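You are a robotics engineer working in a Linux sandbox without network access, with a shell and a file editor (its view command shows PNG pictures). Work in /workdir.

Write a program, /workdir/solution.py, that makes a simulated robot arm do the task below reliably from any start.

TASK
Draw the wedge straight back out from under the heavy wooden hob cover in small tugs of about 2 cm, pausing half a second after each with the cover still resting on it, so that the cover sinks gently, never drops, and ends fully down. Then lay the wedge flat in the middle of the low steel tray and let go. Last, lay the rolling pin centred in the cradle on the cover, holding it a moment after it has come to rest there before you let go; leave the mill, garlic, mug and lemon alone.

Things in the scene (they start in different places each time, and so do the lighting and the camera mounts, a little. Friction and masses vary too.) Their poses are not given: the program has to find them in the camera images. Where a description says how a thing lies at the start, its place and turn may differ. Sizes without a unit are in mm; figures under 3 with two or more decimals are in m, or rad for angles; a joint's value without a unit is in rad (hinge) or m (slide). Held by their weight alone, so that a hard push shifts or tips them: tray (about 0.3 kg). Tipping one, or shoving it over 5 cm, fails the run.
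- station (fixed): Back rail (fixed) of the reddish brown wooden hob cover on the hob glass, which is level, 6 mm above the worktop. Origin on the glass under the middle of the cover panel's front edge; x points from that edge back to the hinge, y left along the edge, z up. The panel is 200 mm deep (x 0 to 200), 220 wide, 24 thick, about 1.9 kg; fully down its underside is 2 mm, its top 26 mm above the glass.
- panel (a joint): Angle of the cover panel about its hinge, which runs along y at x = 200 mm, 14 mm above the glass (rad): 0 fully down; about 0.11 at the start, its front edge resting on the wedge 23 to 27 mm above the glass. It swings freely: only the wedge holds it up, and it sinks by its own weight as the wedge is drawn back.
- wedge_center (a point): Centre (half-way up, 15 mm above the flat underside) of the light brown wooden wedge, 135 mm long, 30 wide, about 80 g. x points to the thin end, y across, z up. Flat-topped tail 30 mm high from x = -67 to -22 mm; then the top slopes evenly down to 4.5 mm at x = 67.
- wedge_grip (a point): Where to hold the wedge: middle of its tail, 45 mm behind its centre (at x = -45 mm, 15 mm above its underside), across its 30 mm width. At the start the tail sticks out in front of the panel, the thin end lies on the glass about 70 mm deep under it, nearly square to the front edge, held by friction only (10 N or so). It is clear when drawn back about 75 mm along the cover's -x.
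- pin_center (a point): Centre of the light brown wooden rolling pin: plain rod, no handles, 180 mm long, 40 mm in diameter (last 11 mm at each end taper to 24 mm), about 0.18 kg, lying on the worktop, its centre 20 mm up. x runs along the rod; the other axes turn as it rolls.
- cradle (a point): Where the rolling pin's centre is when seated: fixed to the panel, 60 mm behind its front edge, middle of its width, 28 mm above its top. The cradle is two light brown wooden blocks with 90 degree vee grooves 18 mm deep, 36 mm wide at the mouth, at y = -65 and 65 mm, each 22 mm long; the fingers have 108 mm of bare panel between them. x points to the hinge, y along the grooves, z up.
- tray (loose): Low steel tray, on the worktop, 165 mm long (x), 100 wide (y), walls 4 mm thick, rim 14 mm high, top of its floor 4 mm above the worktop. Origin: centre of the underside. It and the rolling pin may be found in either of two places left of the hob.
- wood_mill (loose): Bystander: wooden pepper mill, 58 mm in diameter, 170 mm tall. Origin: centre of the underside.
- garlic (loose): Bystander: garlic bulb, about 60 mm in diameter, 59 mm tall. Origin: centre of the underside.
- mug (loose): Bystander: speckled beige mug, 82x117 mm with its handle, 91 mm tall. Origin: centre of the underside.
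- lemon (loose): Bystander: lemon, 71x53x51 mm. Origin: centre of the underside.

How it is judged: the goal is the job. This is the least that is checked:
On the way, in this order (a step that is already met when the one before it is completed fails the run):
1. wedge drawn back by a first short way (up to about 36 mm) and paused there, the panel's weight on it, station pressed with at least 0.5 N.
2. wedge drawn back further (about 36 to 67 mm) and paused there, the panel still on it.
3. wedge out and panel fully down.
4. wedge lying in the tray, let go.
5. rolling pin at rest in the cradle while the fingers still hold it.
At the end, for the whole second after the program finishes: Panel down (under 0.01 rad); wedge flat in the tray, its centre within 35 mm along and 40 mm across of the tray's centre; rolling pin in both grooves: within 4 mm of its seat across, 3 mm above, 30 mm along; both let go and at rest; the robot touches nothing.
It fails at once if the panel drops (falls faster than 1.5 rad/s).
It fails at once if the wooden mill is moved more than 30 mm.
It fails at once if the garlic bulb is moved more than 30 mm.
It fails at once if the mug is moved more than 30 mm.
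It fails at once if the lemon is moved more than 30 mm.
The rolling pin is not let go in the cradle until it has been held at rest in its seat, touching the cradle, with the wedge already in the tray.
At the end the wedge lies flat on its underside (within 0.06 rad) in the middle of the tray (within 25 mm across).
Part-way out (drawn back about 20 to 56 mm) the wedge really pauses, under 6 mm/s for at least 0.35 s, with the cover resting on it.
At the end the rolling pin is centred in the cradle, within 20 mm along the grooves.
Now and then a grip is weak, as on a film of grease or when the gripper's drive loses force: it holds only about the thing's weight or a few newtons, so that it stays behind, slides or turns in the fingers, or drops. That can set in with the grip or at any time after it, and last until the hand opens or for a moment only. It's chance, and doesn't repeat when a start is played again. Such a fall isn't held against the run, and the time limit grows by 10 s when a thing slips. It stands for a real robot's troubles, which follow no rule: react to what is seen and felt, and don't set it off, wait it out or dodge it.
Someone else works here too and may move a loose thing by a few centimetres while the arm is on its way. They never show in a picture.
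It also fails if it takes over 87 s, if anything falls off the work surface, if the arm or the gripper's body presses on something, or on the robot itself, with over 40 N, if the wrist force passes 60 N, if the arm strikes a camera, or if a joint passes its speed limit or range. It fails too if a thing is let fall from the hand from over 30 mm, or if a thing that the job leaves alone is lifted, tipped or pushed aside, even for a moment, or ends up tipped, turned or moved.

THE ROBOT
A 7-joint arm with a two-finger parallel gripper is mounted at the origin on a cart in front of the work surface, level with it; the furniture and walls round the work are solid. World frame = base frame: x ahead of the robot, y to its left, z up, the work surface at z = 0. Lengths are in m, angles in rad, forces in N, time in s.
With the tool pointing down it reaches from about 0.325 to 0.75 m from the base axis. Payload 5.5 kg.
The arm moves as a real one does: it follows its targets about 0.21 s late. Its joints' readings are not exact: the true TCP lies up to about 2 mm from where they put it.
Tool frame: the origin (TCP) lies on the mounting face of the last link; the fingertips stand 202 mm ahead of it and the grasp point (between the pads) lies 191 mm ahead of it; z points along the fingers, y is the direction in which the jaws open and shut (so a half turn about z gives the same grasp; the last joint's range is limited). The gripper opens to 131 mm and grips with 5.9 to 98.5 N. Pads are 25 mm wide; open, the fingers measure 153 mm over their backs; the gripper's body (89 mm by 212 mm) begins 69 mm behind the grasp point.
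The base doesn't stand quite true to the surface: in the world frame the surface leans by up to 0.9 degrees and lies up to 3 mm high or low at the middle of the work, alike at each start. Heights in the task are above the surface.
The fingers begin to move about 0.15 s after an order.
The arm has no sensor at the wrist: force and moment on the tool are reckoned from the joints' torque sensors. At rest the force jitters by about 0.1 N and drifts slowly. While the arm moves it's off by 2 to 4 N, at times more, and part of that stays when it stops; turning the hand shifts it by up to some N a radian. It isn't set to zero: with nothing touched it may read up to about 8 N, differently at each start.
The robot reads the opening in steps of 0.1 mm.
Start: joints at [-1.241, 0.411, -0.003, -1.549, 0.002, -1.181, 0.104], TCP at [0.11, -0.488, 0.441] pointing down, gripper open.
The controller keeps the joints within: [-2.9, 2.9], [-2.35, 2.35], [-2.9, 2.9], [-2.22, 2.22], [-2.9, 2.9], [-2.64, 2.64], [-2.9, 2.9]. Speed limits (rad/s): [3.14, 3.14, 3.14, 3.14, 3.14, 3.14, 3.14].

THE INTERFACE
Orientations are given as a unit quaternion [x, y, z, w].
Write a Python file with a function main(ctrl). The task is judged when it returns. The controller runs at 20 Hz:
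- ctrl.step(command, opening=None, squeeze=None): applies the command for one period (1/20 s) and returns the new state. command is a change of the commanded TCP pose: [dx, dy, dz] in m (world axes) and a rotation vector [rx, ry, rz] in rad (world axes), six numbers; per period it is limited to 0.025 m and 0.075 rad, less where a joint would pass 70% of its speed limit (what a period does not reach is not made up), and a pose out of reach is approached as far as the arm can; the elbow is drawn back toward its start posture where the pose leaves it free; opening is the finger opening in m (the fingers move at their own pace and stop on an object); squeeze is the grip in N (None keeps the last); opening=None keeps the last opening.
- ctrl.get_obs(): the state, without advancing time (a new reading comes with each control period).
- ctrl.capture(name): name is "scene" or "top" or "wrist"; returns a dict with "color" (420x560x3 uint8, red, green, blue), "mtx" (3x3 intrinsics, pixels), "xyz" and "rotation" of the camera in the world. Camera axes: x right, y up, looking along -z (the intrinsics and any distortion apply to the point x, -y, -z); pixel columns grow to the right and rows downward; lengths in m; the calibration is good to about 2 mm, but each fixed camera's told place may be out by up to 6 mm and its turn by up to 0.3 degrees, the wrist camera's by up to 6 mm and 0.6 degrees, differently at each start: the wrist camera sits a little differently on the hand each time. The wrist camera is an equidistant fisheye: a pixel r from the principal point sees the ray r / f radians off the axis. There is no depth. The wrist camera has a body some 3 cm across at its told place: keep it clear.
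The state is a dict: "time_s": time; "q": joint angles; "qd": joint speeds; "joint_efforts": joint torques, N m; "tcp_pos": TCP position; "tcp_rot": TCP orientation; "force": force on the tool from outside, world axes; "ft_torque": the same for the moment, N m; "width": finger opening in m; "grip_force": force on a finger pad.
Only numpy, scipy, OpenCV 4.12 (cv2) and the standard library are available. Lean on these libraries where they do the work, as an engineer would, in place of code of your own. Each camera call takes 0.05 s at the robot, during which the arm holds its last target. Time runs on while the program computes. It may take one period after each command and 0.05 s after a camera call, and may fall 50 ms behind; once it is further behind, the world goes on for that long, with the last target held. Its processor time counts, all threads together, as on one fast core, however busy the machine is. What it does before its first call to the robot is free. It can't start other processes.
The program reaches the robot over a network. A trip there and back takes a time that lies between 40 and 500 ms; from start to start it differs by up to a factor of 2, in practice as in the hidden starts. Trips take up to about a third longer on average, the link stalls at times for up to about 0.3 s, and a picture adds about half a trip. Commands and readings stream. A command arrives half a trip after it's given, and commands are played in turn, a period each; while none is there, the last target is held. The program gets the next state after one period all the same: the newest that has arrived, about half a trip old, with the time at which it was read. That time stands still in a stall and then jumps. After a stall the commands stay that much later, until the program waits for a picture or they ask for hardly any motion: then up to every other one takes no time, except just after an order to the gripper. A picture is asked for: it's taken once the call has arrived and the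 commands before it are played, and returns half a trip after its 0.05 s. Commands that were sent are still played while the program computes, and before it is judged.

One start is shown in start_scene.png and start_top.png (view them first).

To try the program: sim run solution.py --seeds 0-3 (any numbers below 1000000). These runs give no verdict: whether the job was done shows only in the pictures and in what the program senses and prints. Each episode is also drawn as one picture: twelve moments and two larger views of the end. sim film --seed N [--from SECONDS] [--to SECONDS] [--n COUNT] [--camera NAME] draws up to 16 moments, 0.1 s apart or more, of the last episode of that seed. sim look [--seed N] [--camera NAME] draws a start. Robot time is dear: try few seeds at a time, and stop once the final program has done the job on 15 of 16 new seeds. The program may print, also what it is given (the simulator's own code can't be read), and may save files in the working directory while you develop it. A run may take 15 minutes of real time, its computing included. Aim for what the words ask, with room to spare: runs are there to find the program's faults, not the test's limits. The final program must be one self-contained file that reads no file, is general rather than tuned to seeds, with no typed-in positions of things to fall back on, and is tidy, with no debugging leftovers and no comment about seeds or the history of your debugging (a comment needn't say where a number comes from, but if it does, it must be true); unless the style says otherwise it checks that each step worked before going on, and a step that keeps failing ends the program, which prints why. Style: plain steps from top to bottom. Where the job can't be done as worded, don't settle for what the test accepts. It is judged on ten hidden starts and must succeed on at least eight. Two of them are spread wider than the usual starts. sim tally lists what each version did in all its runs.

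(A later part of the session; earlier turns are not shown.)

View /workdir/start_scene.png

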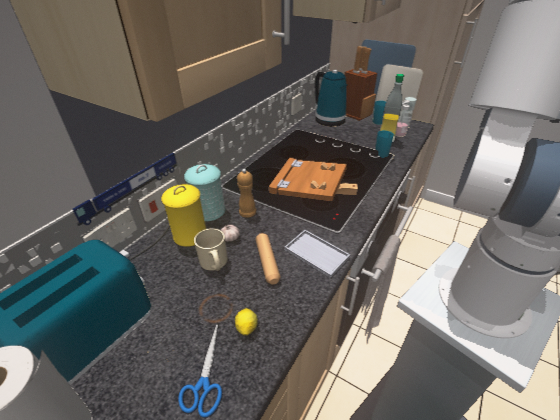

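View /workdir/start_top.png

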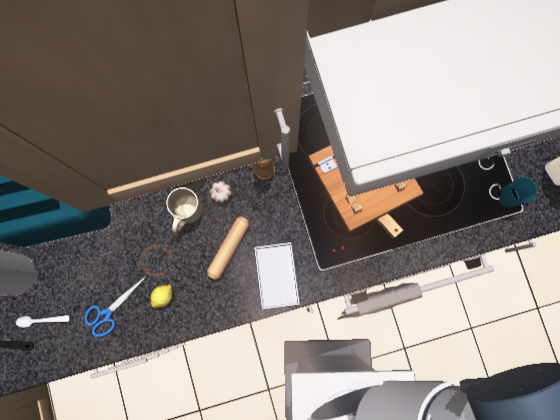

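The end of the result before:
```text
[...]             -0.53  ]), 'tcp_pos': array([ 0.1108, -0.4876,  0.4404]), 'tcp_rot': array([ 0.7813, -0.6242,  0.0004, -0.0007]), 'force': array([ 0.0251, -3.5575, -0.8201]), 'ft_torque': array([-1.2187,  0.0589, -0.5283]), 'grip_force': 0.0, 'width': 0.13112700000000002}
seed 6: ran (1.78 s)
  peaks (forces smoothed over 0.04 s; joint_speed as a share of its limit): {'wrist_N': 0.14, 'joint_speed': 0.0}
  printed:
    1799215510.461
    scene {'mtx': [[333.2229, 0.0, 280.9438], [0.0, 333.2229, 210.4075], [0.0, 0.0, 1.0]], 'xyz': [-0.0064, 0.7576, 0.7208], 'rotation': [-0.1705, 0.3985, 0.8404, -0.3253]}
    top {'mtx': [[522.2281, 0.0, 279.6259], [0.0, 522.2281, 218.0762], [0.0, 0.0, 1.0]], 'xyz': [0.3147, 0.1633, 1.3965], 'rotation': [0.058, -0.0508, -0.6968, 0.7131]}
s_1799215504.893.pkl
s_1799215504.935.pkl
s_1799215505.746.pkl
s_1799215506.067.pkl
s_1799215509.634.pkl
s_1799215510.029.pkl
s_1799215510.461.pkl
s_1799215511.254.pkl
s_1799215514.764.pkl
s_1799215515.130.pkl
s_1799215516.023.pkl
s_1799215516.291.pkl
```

```bash
cd /workdir; cat > dev.py <<'E'
import pickle,glob,cv2,numpy as np
from scipy.spatial.transform import Rotation as R
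def proj(c,P,fish=False):
    p=(np.asarray(P,float)-c['xyz'])@R.from_quat(c['rotation']).as_matrix()*[1,-1,-1]
    K=np.array(c['mtx'])
    if fish:
        r=np.hypot(p[...,0],p[...,1]); s=np.arctan2(r,p[...,2])/np.maximum(r,1e-9)
    else: s=1/p[...,2]
    return np.stack([K[0,0]*p[...,0]*s+K[0,2],K[1,1]*p[...,1]*s+K[1,2]],-1)
def ray(c,uv,fish=False):
    K=np.array(c['mtx']); a=(np.array(uv,float)-K[:2,2])/K[0,0]
    if fish:
        t=np.linalg.norm(a); d=np.r_[a/t*np.sin(t),np.cos(t)]
    else: d=np.r_[a,1]
    d=R.from_quat(c['rotation']).apply(d*[1,-1,-1]); return d/np.linalg.norm(d)
def ortho(c,z,x=(0.25,0.85),y=(-0.35,0.65),res=0.002,fish=False):
    X,Y=np.meshgrid(np.arange(x[1],x[0],-res),np.arange(y[1],y[0],-res),indexing='ij')
    uv=proj(c,np.stack([X,Y,0*X+z],-1),fish).astype(np.float32)
    return cv2.remap(c['color'],uv[...,0],uv[...,1],cv2.INTER_LINEAR)
def starts(): return [pickle.load(open(f,'rb')) for f in sorted(glob.glob('data/s_*.pkl'))]
def grid(ims,n,f='m.png'):
    ims=list(ims)
    while len(ims)%n: ims.append(0*ims[0])
    cv2.imwrite(f,np.vstack([np.hstack(ims[i:i+n]) for i in range(0,len(ims),n)])[...,::-1])
E
python3 -c "
from dev import *
S=starts()
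grid([ortho(s['top'],0.02) for s in S],3,'m.png')
grid([ortho(s['scene'],0.02) for s in S],3,'m2.png')
"
```

View /workdir/m.png

View /workdir/m2.png

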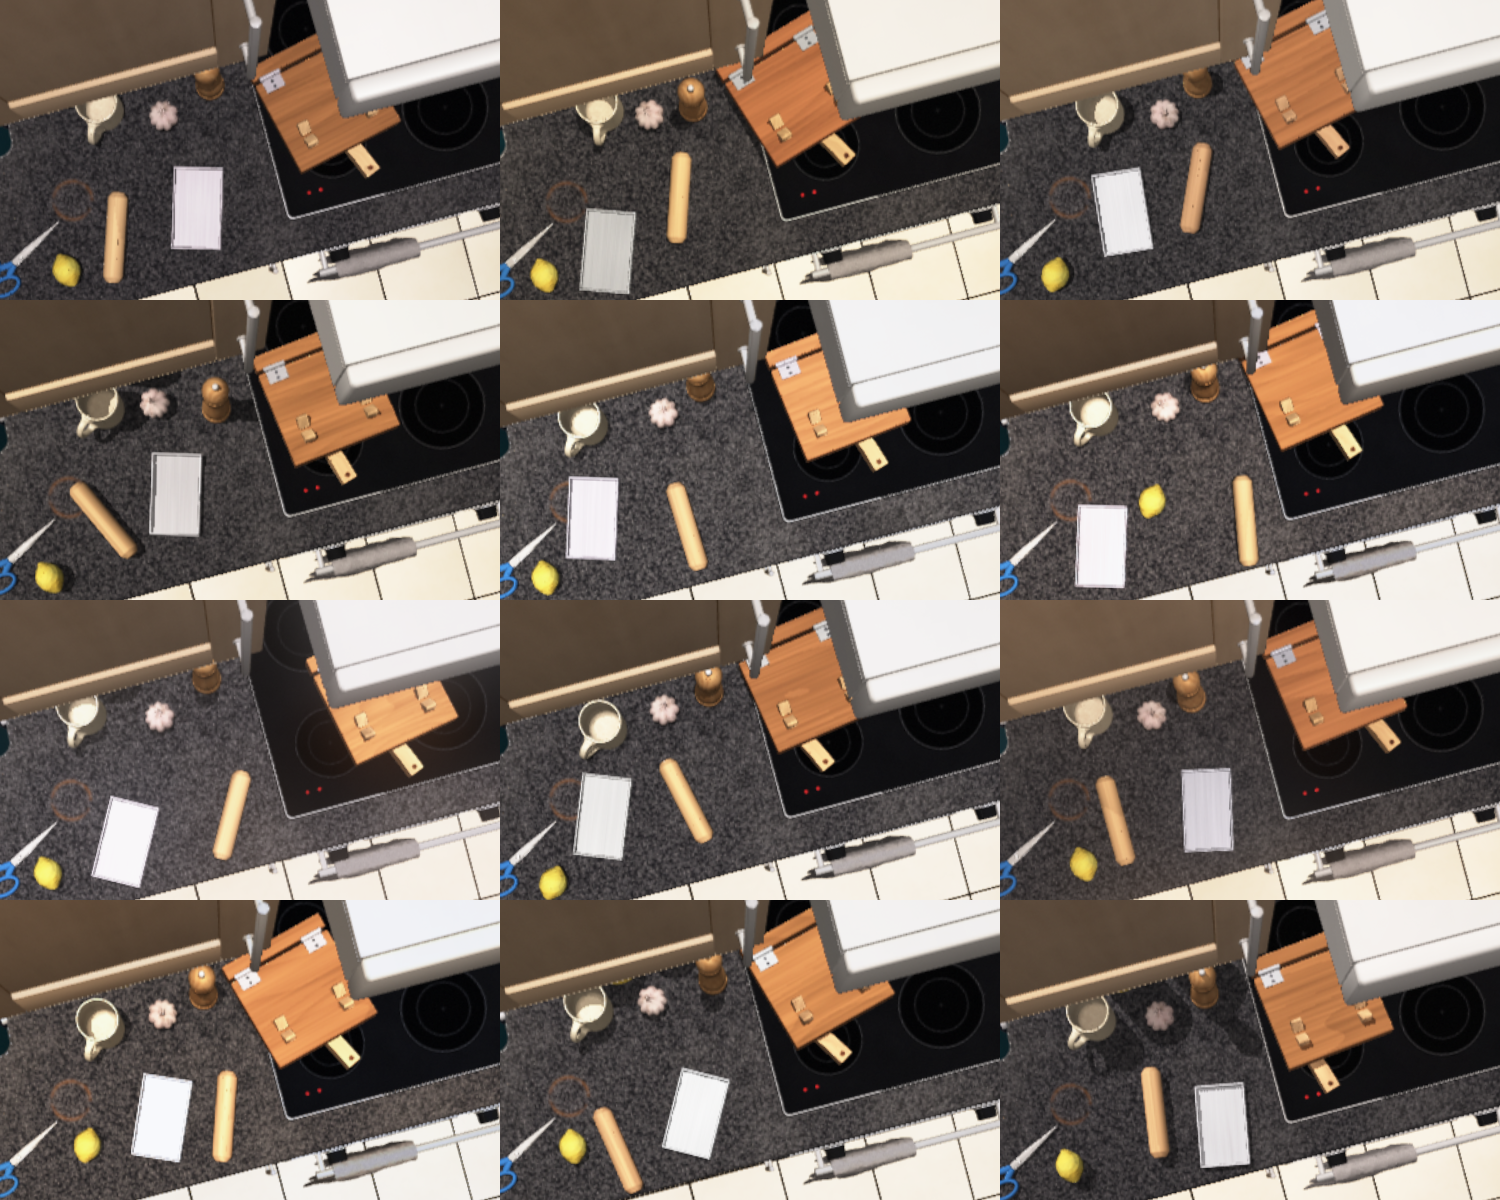

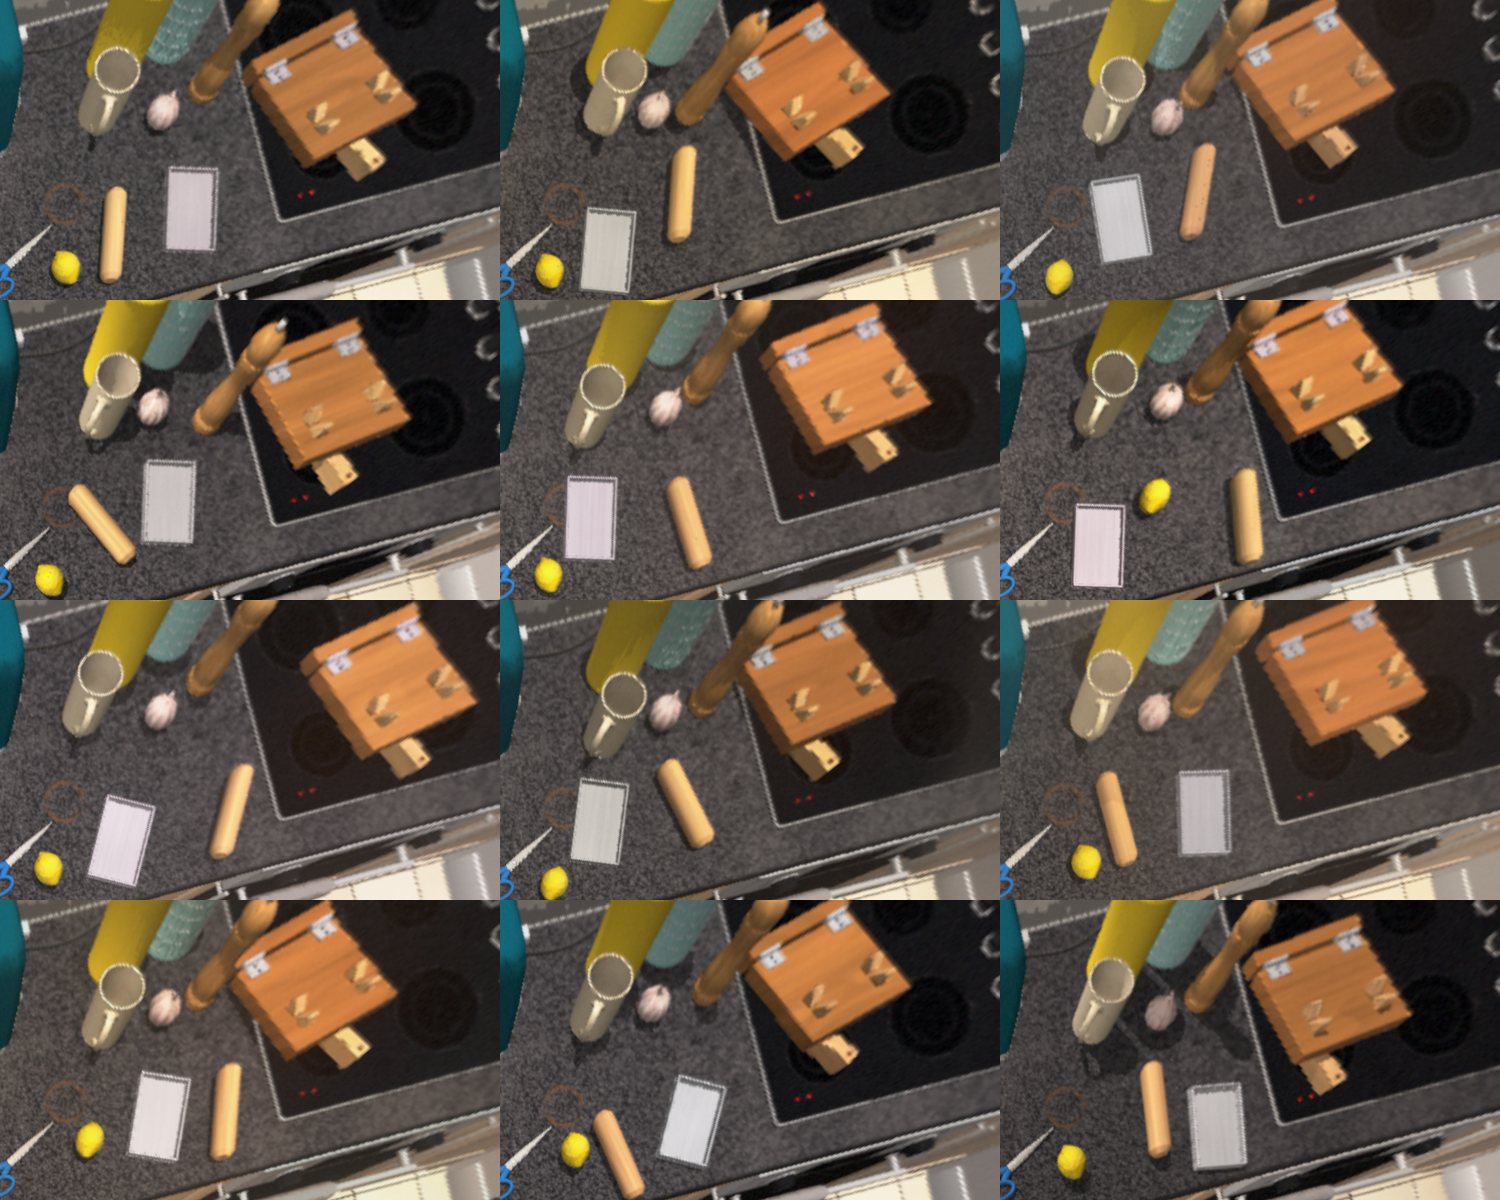

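```bash
cd /workdir; python3 -c "
from dev import *
S=starts()
s=S[3]
a=cv2.resize(s['scene']['color'][:140,130:480],None,fx=4,fy=4,interpolation=cv2.INTER_CUBIC)
b=cv2.resize(s['top']['color'][20:260,210:560],None,fx=4,fy=4,interpolation=cv2.INTER_CUBIC)
cv2.imwrite('m.png',np.vstack([a,b])[...,::-1])
"; ls pics
```

View /workdir/m.png

```text
look_1.png
look_2.png
look_3.png
look_4.png
```

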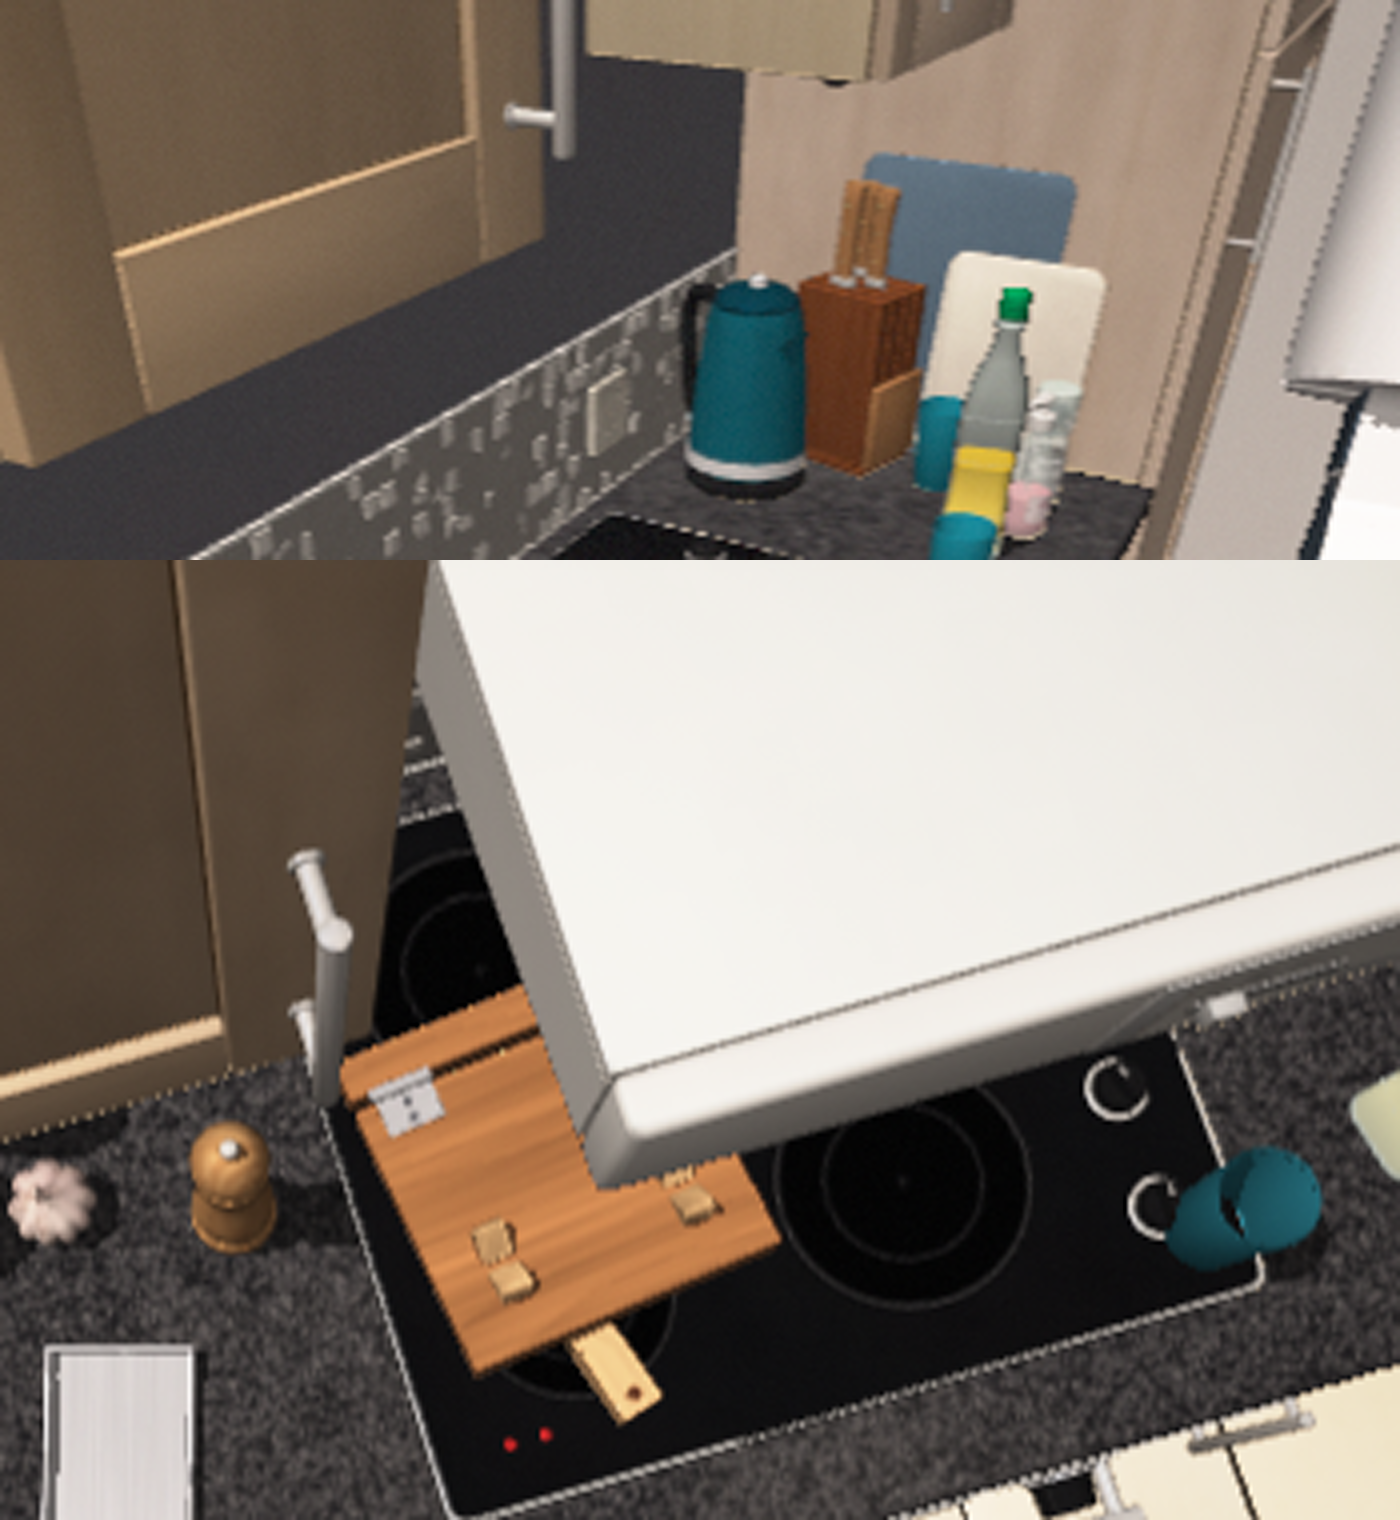

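```bash
cd /workdir; cat > t.py <<'E'
from dev import *
S=starts(); s=S[3]
def tri(rs):
    A=sum(np.eye(3)-np.outer(d,d) for o,d in rs); b=sum((np.eye(3)-np.outer(d,d))@o for o,d in rs); return np.linalg.solve(A,b)
sc=lambda u,v:(np.array(s['scene']['xyz']),ray(s['scene'],(u/4+130-.4,v/4-.4)))
tp=lambda u,v:(np.array(s['top']['xyz']),ray(s['top'],(u/4+210-.4,(v-560)/4+20-.4)))
print('handle',tri([sc(563,157),tp(325,1100)]))
c=tri([sc(543,238),tp(372,1035)]);print('corner',c)
o,d=sc(35,465);print('other corner',o+d*(c[2]-o[2])/d[2])
o,d=tp(603,1188)
for z in (.5,.6,.65,.7,.75,.8): print(z,o+d*(z-o[2])/d[2])
# parallax
u,v=603/4+210,(1188-560)/4+20
g=lambda im:cv2.cvtColor(im,cv2.COLOR_RGB2HSV)[...,1].astype(np.float32)
T=g(s['top']['color'])[int(v)-14:int(v)+6,int(u)-10:int(u)+14]
rs=[]
for k in S:
    r=cv2.matchTemplate(g(k['top']['color'])[140:220,320:410],T,cv2.TM_CCOEFF_NORMED);_,m,_,l=cv2.minMaxLoc(r)
    if m>.9: rs.append((np.array(k['top']['xyz']),ray(k['top'],(l[0]+330,l[1]+154))))
print(len(rs),tri(rs))
w=s['wrist'];ob=s['obs'];Rt=R.from_quat(ob['tcp_rot'])
print(Rt.inv().apply(w['xyz']-ob['tcp_pos']),(Rt.inv()*R.from_quat(w['rotation'])).as_matrix().round(3))
E
python3 t.py
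```

```text
handle [0.56273888 0.16171155 0.53165519]
corner [0.60789886 0.13792529 0.47657154]
other corner [0.51557653 0.51688339 0.47657154]
0.5 [0.52848076 0.04096596 0.5       ]
0.6 [0.50487827 0.05601917 0.6       ]
0.65 [0.49307703 0.06354578 0.65      ]
0.7 [0.48127579 0.07107239 0.7       ]
0.75 [0.46947454 0.07859899 0.75      ]
0.8 [0.4576733 0.0861256 0.8      ]
12 [0.40174339 0.1227112  1.04071719]
[ 0.081121   -0.0116337   0.01874414] [[-0.     0.963  0.27 ]
 [ 1.     0.    -0.   ]
 [-0.     0.27  -0.963]]
```

```bash
cd /workdir; sim film --seed 0 --n 2; sim film --seed 0 --n 1 --camera xx; ls pics
```

```text
picture: /workdir/pics/part_0_0.png
look_1.png
look_2.png
look_3.png
look_4.png
part_0_0.png
refused: cameras: scene, top, wrist
```

```bash
cd /workdir; cat > ex.py <<'E'
import pickle, time, os, numpy as np
from scipy.spatial.transform import Rotation as R
def down(yaw): return R.from_euler('z',yaw)*R.from_euler('x',np.pi)
def main(ctrl):
    log=[];caps=[]
    o=ctrl.get_obs(); S=dict(p=o['tcp_pos'].copy(),r=R.from_quat(o['tcp_rot']))
    def step(p,r,**k):
        o=ctrl.step(np.r_[p-S['p'],(r*S['r'].inv()).as_rotvec()],**k);S.update(p=p,r=r);log.append((p,r.as_quat(),o))
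    def move(p,r,T,**k):
        p0,r0=S['p'],S['r'];n=int(T*20);w=(r*r0.inv()).as_rotvec()
        for i in range(1,n+1):
            s=.5-.5*np.cos(np.pi*i/n);step(p0+s*(np.array(p)-p0),R.from_rotvec(w*s)*r0,**k)
    def look():
        for i in range(18): step(S['p'],S['r'])
        d={n:ctrl.capture(n) for n in ("wrist","scene","top")};d['obs']=ctrl.get_obs();caps.append(d)
        print(np.round(d['obs']['tcp_pos']-S['p'],4),np.round(d['obs']['q'],2),np.round(d['obs']['force'],1),d['obs']['time_s'])
    look()
    move([.38,-.25,.42],down(-.3),2)
    move([.45,-.1,.38],down(.45),1.5);look()
    move([.50,-.07,.32],down(.45),1,opening=.07);look()
    move([.52,-.05,.34],down(-1.1),2,opening=.13);look()
    move([.40,.0,.36],down(0),2)
    move([.38,.24,.34],down(0),1.5);look()
    move([.33,.40,.32],down(0),1.5);look()
    pickle.dump((log,caps),open(f'/workdir/data/e_{time.time():.3f}.pkl','wb'))
E
sim run ex.py --seeds 0 --film; python3 -c "
from dev import *
log,caps=pickle.load(open(sorted(glob.glob('data/e_*'))[-1],'rb'))
grid([c[n]['color'] for c in caps[1:] for n in ('wrist','scene','top')],3)"
```

View /workdir/m.png

```text
seed 0: ran (21.19 s)
  peaks (forces smoothed over 0.04 s; joint_speed as a share of its limit): {'wrist_N': 1.02, 'joint_speed': 0.34}
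  printed:
    [-0.     -0.      0.0001] [-1.24  0.41 -0.   -1.55  0.   -1.18  0.1 ] [ 2.   2.8 -5.1] 1.3833
    [-0.0007 -0.0001  0.0003] [-0.21  0.35  0.14 -1.82 -0.06 -0.97 -0.5 ] [-5.2 -2.7 -5.8] 6.2667
    [-0.0006 -0.0001  0.0003] [-0.08  0.54  0.07 -1.73 -0.05 -0.87 -0.44] [-3.7 -2.1 -5.9] 8.65
    [-0.0008 -0.0002  0.0003] [ 0.1   0.62 -0.15 -1.56  0.11 -0.97  1.02] [ 0.1  3.4 -5.8] 12.0667
    [-0.0008 -0.0001  0.0003] [ 0.69  0.43 -0.   -1.86  0.   -0.85  0.68] [-4.1  1.  -5.9] 16.975
    [-0.0008 -0.0001  0.0003] [ 0.97  0.58  0.02 -1.66 -0.02 -0.9   1.  ] [-3.9  0.  -5.4] 19.8583
seed 0 drawn, picture: /workdir/pics/film_13_0.png
1 run
```

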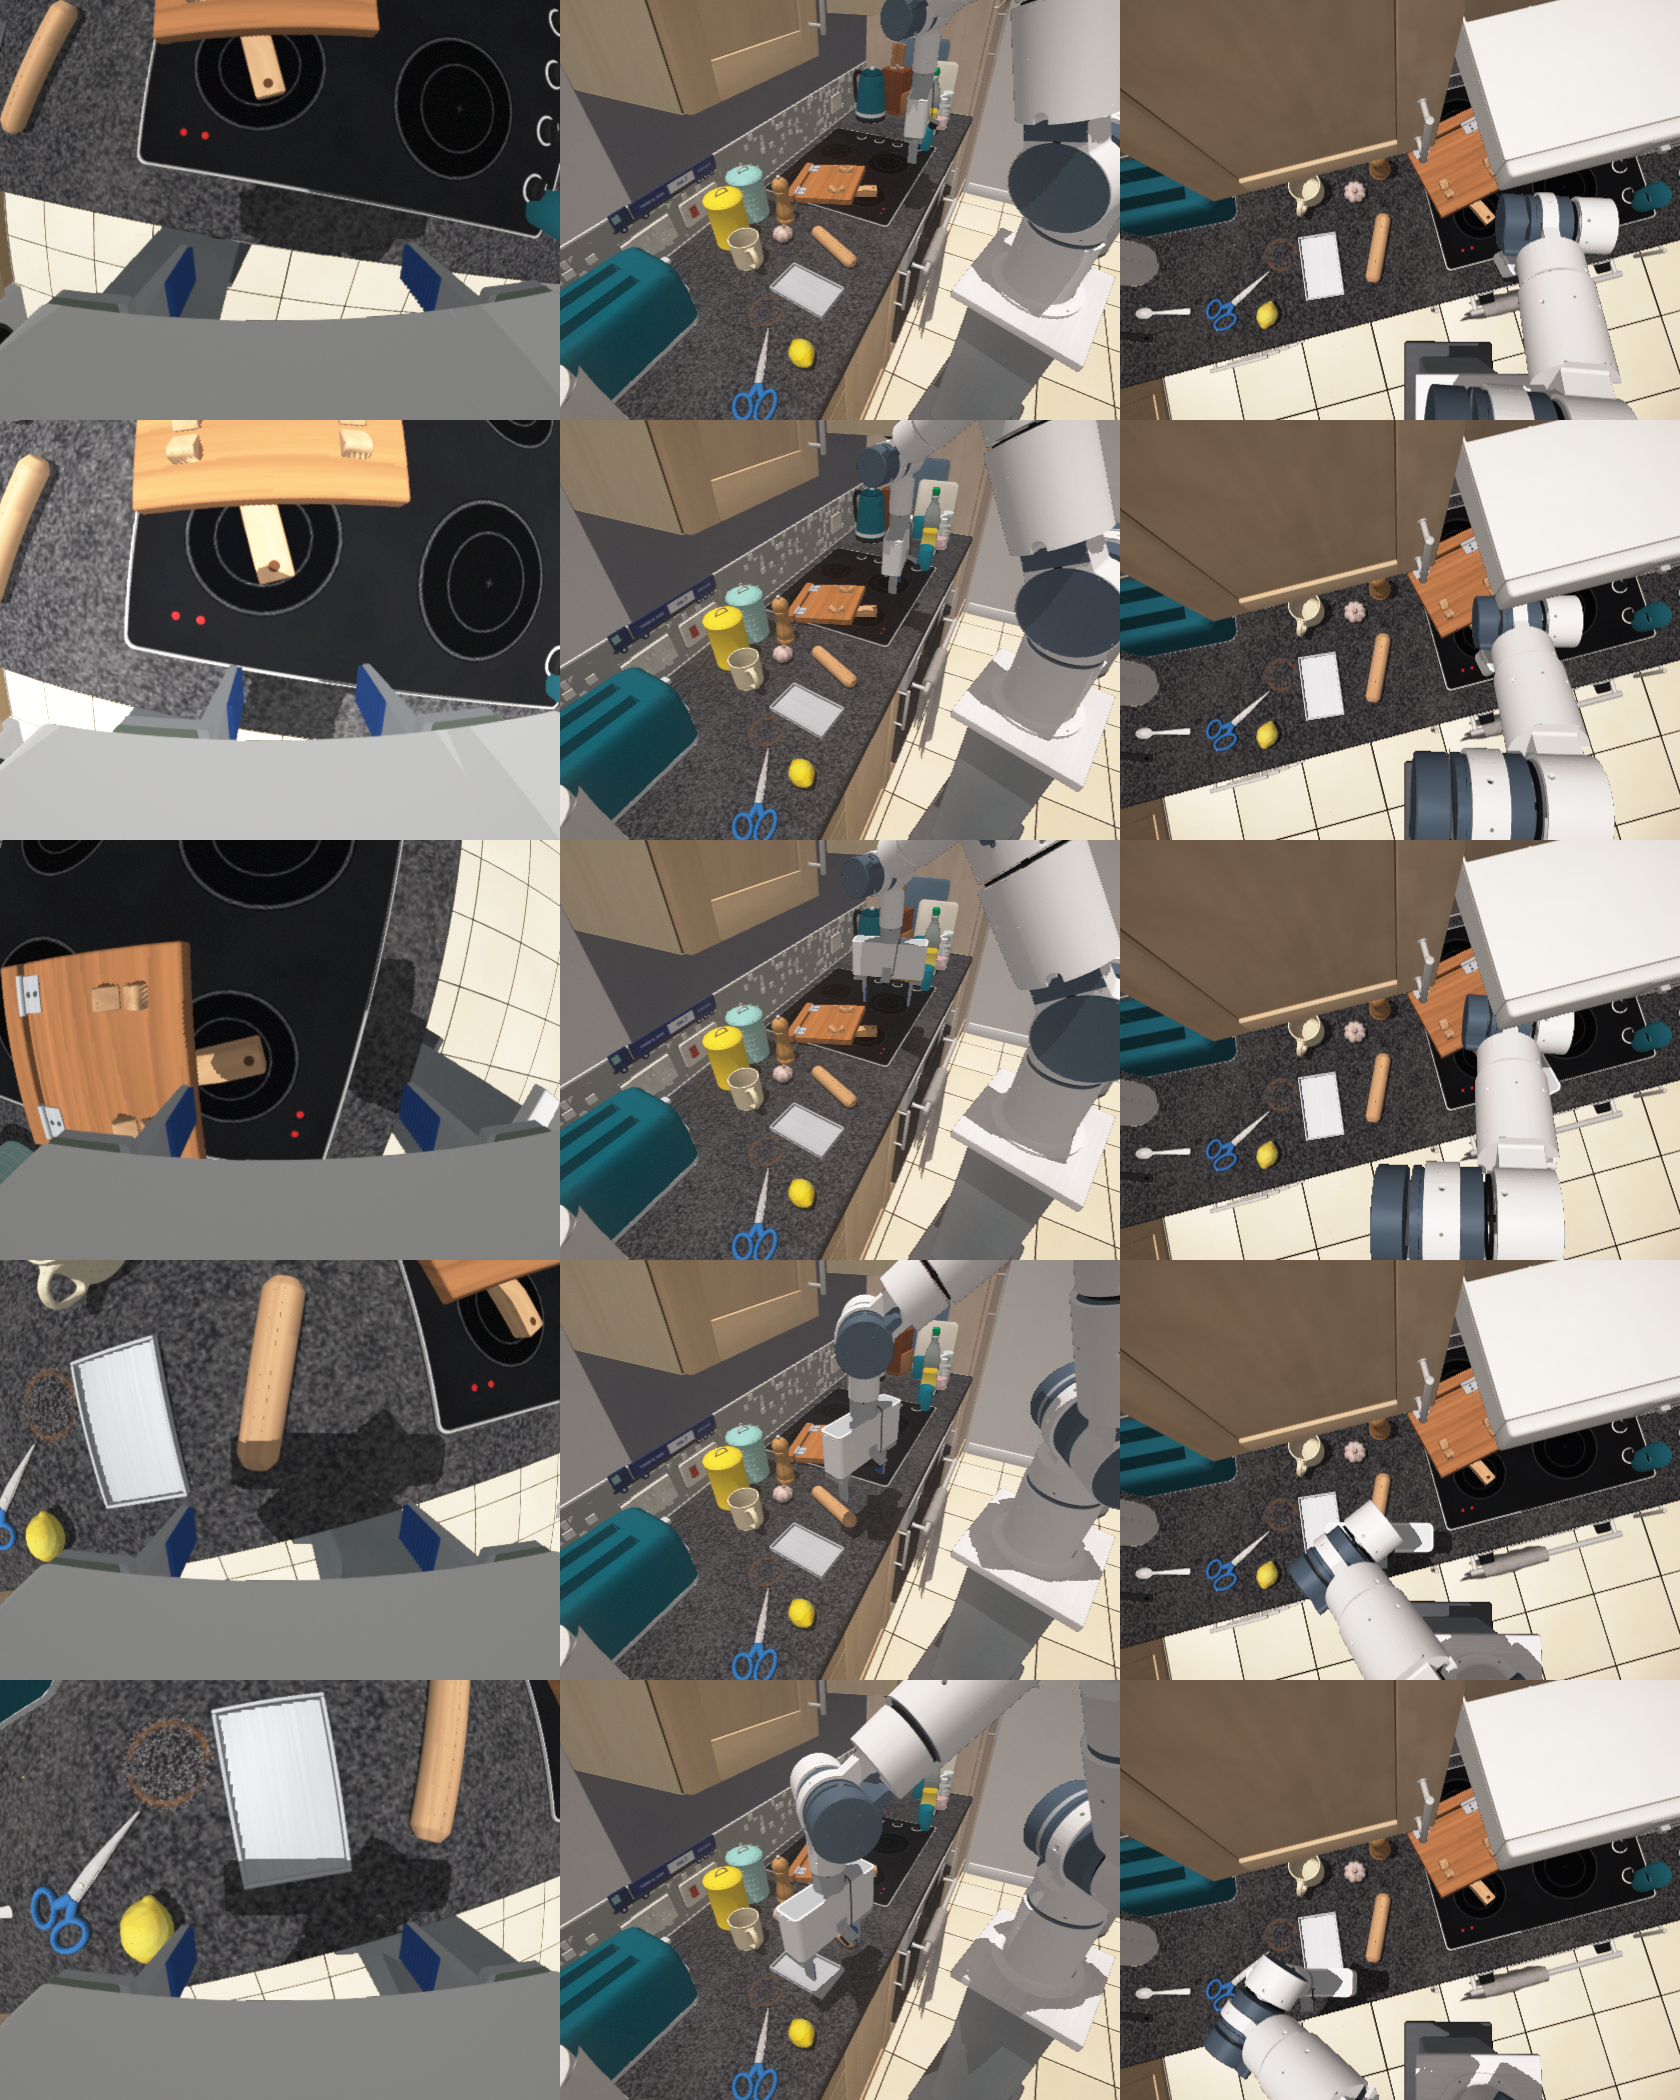

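```bash
cd /workdir; cat > t.py <<'E'
from dev import *
from scipy.optimize import least_squares
np.set_printoptions(precision=4,suppress=True,linewidth=160)
log,caps=pickle.load(open(sorted(glob.glob('data/e_*'))[-1],'rb'))
Q=np.array([l[2]['q'] for l in log]);P=np.array([l[2]['tcp_pos'] for l in log])
def fk(q,L):
    r=R.from_euler('ZY',q[:,:2]);p=np.array([0,0,L[0]])+r.apply([0,0,L[1]]);e=p
    r=r*R.from_euler('ZY',q[:,2:4]*[1,-1]);p=p+r.apply([0,0,L[2]]);w=p
    r=r*R.from_euler('ZY',q[:,4:6]*[1,-1]);p=p+r.apply([0,0,L[3]]);return p,w,r
s=least_squares(lambda L:(fk(Q,L)[0]-P).ravel(),[.3,.4,.4,.15]);print(s.x,np.abs(s.fun).max())
c=caps[1];p,w,r=fk(c['obs']['q'][None],s.x);w=w[0]
for uv in [(378,200),(378,250),(498,200),(498,235),(430,192)]:
    d=ray(c['top'],uv);o=np.array(c['top']['xyz']);print(r[0].inv().apply(o+d*(w[2]-o[2])/d[2]-w))
for l in log[15:130:3]: print(l[2]['time_s'],l[0],l[2]['tcp_pos'],l[2]['force'].round(1),l[2]['width'])
grid([cv2.resize(caps[3]['wrist']['color'][80:330,:330],None,fx=3,fy=3,interpolation=cv2.INTER_CUBIC),cv2.resize(caps[2]['wrist']['color'][100:350,130:460],None,fx=3,fy=3,interpolation=cv2.INTER_CUBIC)],1)
E
python3 t.py
```

View /workdir/m.png

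```text
[10.8275  0.4603  0.3341 10.6846] 0.08028784117993813
[ 2.1238  1.9501 -0.0058]
[ 1.1755  1.9681 -0.0043]
[ 2.2331  4.2109 -0.0088]
[ 1.5657  4.199  -0.0078]
[ 2.3257  2.93   -0.0074]
0.7667 [ 0.1108 -0.4876  0.4403] [ 0.1108 -0.4876  0.4404] [ 2.   2.9 -5.2] 0.13112700000000002
1.4333 [ 0.1112 -0.4872  0.4403] [ 0.1108 -0.4876  0.4404] [ 2.1  2.8 -5.1] 0.13112700000000002
1.5833 [ 0.1174 -0.4818  0.4398] [ 0.1108 -0.4876  0.4404] [ 2.3  3.  -5.1] 0.13112700000000002
1.7333 [ 0.1307 -0.4701  0.4388] [ 0.1115 -0.4871  0.4417] [ 1.5  2.4 -5.1] 0.13112700000000002
1.8833 [ 0.1502 -0.4528  0.4374] [ 0.1183 -0.4797  0.4407] [ 1.4  3.  -5.9] 0.13112700000000002
2.025 [ 0.1751 -0.4309  0.4355] [ 0.1329 -0.4675  0.4393] [ 1.4  4.  -6.5] 0.13112700000000002
2.175 [ 0.2038 -0.4055  0.4333] [ 0.1537 -0.4497  0.4378] [ 0.5  3.8 -6.8] 0.13112700000000002
2.3333 [ 0.2349 -0.3781  0.431 ] [ 0.1804 -0.4264  0.4361] [-0.3  3.6 -6.2] 0.13112700000000002
2.4833 [ 0.2665 -0.3502  0.4286] [ 0.2094 -0.401   0.4341] [-0.6  2.8 -6.4] 0.13112700000000002
2.6333 [ 0.2969 -0.3233  0.4263] [ 0.2402 -0.3738  0.432 ] [-0.4  2.9 -5.8] 0.13112700000000002
2.7833 [ 0.3245 -0.299   0.4242] [ 0.2713 -0.3463  0.4297] [-1.6  3.1 -6.4] 0.13112700000000002
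2.9333 [ 0.3478 -0.2785  0.4224] [ 0.3009 -0.3199  0.4275] [-1.2  3.  -5.7] 0.13112700000000002
3.0833 [ 0.3653 -0.2629  0.4211] [ 0.3267 -0.2966  0.4258] [-1.2  2.7 -6.5] 0.13112700000000002
3.2333 [ 0.3763 -0.2533  0.4203] [ 0.3475 -0.2766  0.4257] [-2.3  1.7 -5.6] 0.13112700000000002
3.3833 [ 0.38 -0.25  0.42] [ 0.3631 -0.2616  0.4234] [-3.2  1.7 -5.5] 0.13112700000000002
3.5333 [ 0.3817 -0.2463  0.419 ] [ 0.3741 -0.2536  0.4212] [-4.4  2.4 -5.4] 0.13112700000000002
3.6833 [ 0.3867 -0.2357  0.4162] [ 0.3801 -0.2487  0.4201] [-3.8  2.  -6. ] 0.13112700000000002
3.825 [ 0.3944 -0.2191  0.4118] [ 0.382  -0.2453  0.4193] [-4.7  0.7 -6. ] 0.13112700000000002
3.9833 [ 0.4042 -0.1982  0.4062] [ 0.3887 -0.2339  0.4172] [-4.4  1.2 -5.3] 0.13112700000000002
4.125 [ 0.415 -0.175  0.4  ] [ 0.3938 -0.2189  0.4122] [-4.4  0.2 -5.5] 0.13112700000000002
4.2833 [ 0.4258 -0.1518  0.3938] [ 0.4044 -0.1959  0.4059] [-3.8  0.3 -6.1] 0.13112700000000002
4.4333 [ 0.4356 -0.1309  0.3882] [ 0.4151 -0.1732  0.3999] [-4.7  0.1 -6.3] 0.13112700000000002
4.5833 [ 0.4433 -0.1143  0.3838] [ 0.4257 -0.1507  0.3939] [-4.6 -1.  -5.4] 0.13112700000000002
4.7333 [ 0.4483 -0.1037  0.381 ] [ 0.4351 -0.1305  0.3885] [-5.  -1.3 -5.4] 0.13112700000000002
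4.875 [ 0.45 -0.1   0.38] [ 0.4422 -0.1152  0.3843] [-4.8 -1.8 -6. ] 0.13112700000000002
5.0333 [ 0.45 -0.1   0.38] [ 0.4464 -0.1036  0.3804] [-5.  -2.  -5.9] 0.13112700000000002
5.175 [ 0.45 -0.1   0.38] [ 0.4484 -0.0995  0.3795] [-5.4 -2.5 -5.5] 0.13112700000000002
5.3333 [ 0.45 -0.1   0.38] [ 0.4489 -0.1006  0.3801] [-5.5 -2.7 -5.5] 0.13112700000000002
5.475 [ 0.45 -0.1   0.38] [ 0.4491 -0.1003  0.3802] [-5.4 -2.7 -5.5] 0.13112700000000002
5.6333 [ 0.45 -0.1   0.38] [ 0.4493 -0.1002  0.3802] [-5.5 -2.7 -5.6] 0.13112700000000002
5.7833 [ 0.45 -0.1   0.38] [ 0.4494 -0.1002  0.3802] [-5.4 -2.8 -5.6] 0.13112700000000002
6.4167 [ 0.4527 -0.0984  0.3767] [ 0.4492 -0.1002  0.3803] [-5.1 -2.4 -5.9] 0.13112700000000002
6.5667 [ 0.4603 -0.0938  0.3676] [ 0.4496 -0.0999  0.3797] [-5.3 -2.7 -5.6] 0.121535
6.7167 [ 0.4711 -0.0873  0.3547] [ 0.4536 -0.0974  0.3748] [-5.3 -2.1 -5.4] 0.088399
6.8583 [ 0.4827 -0.0804  0.3407] [ 0.4613 -0.0924  0.3654] [-5.8 -1.8 -5.8] 0.071068
7.0167 [ 0.4927 -0.0744  0.3288] [ 0.4725 -0.0853  0.3516] [-5.6 -1.9 -6. ] 0.07008700000000001
7.1583 [ 0.4988 -0.0707  0.3215] [ 0.483  -0.0794  0.3392] [-5.3 -1.7 -5.1] 0.069978
7.3167 [ 0.5  -0.07  0.32] [ 0.4924 -0.0739  0.3278] [-4.4 -2.1 -6.1] 0.069978
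7.4667 [ 0.5  -0.07  0.32] [ 0.4973 -0.0711  0.322 ] [-4.1 -2.6 -6.4] 0.069978
```

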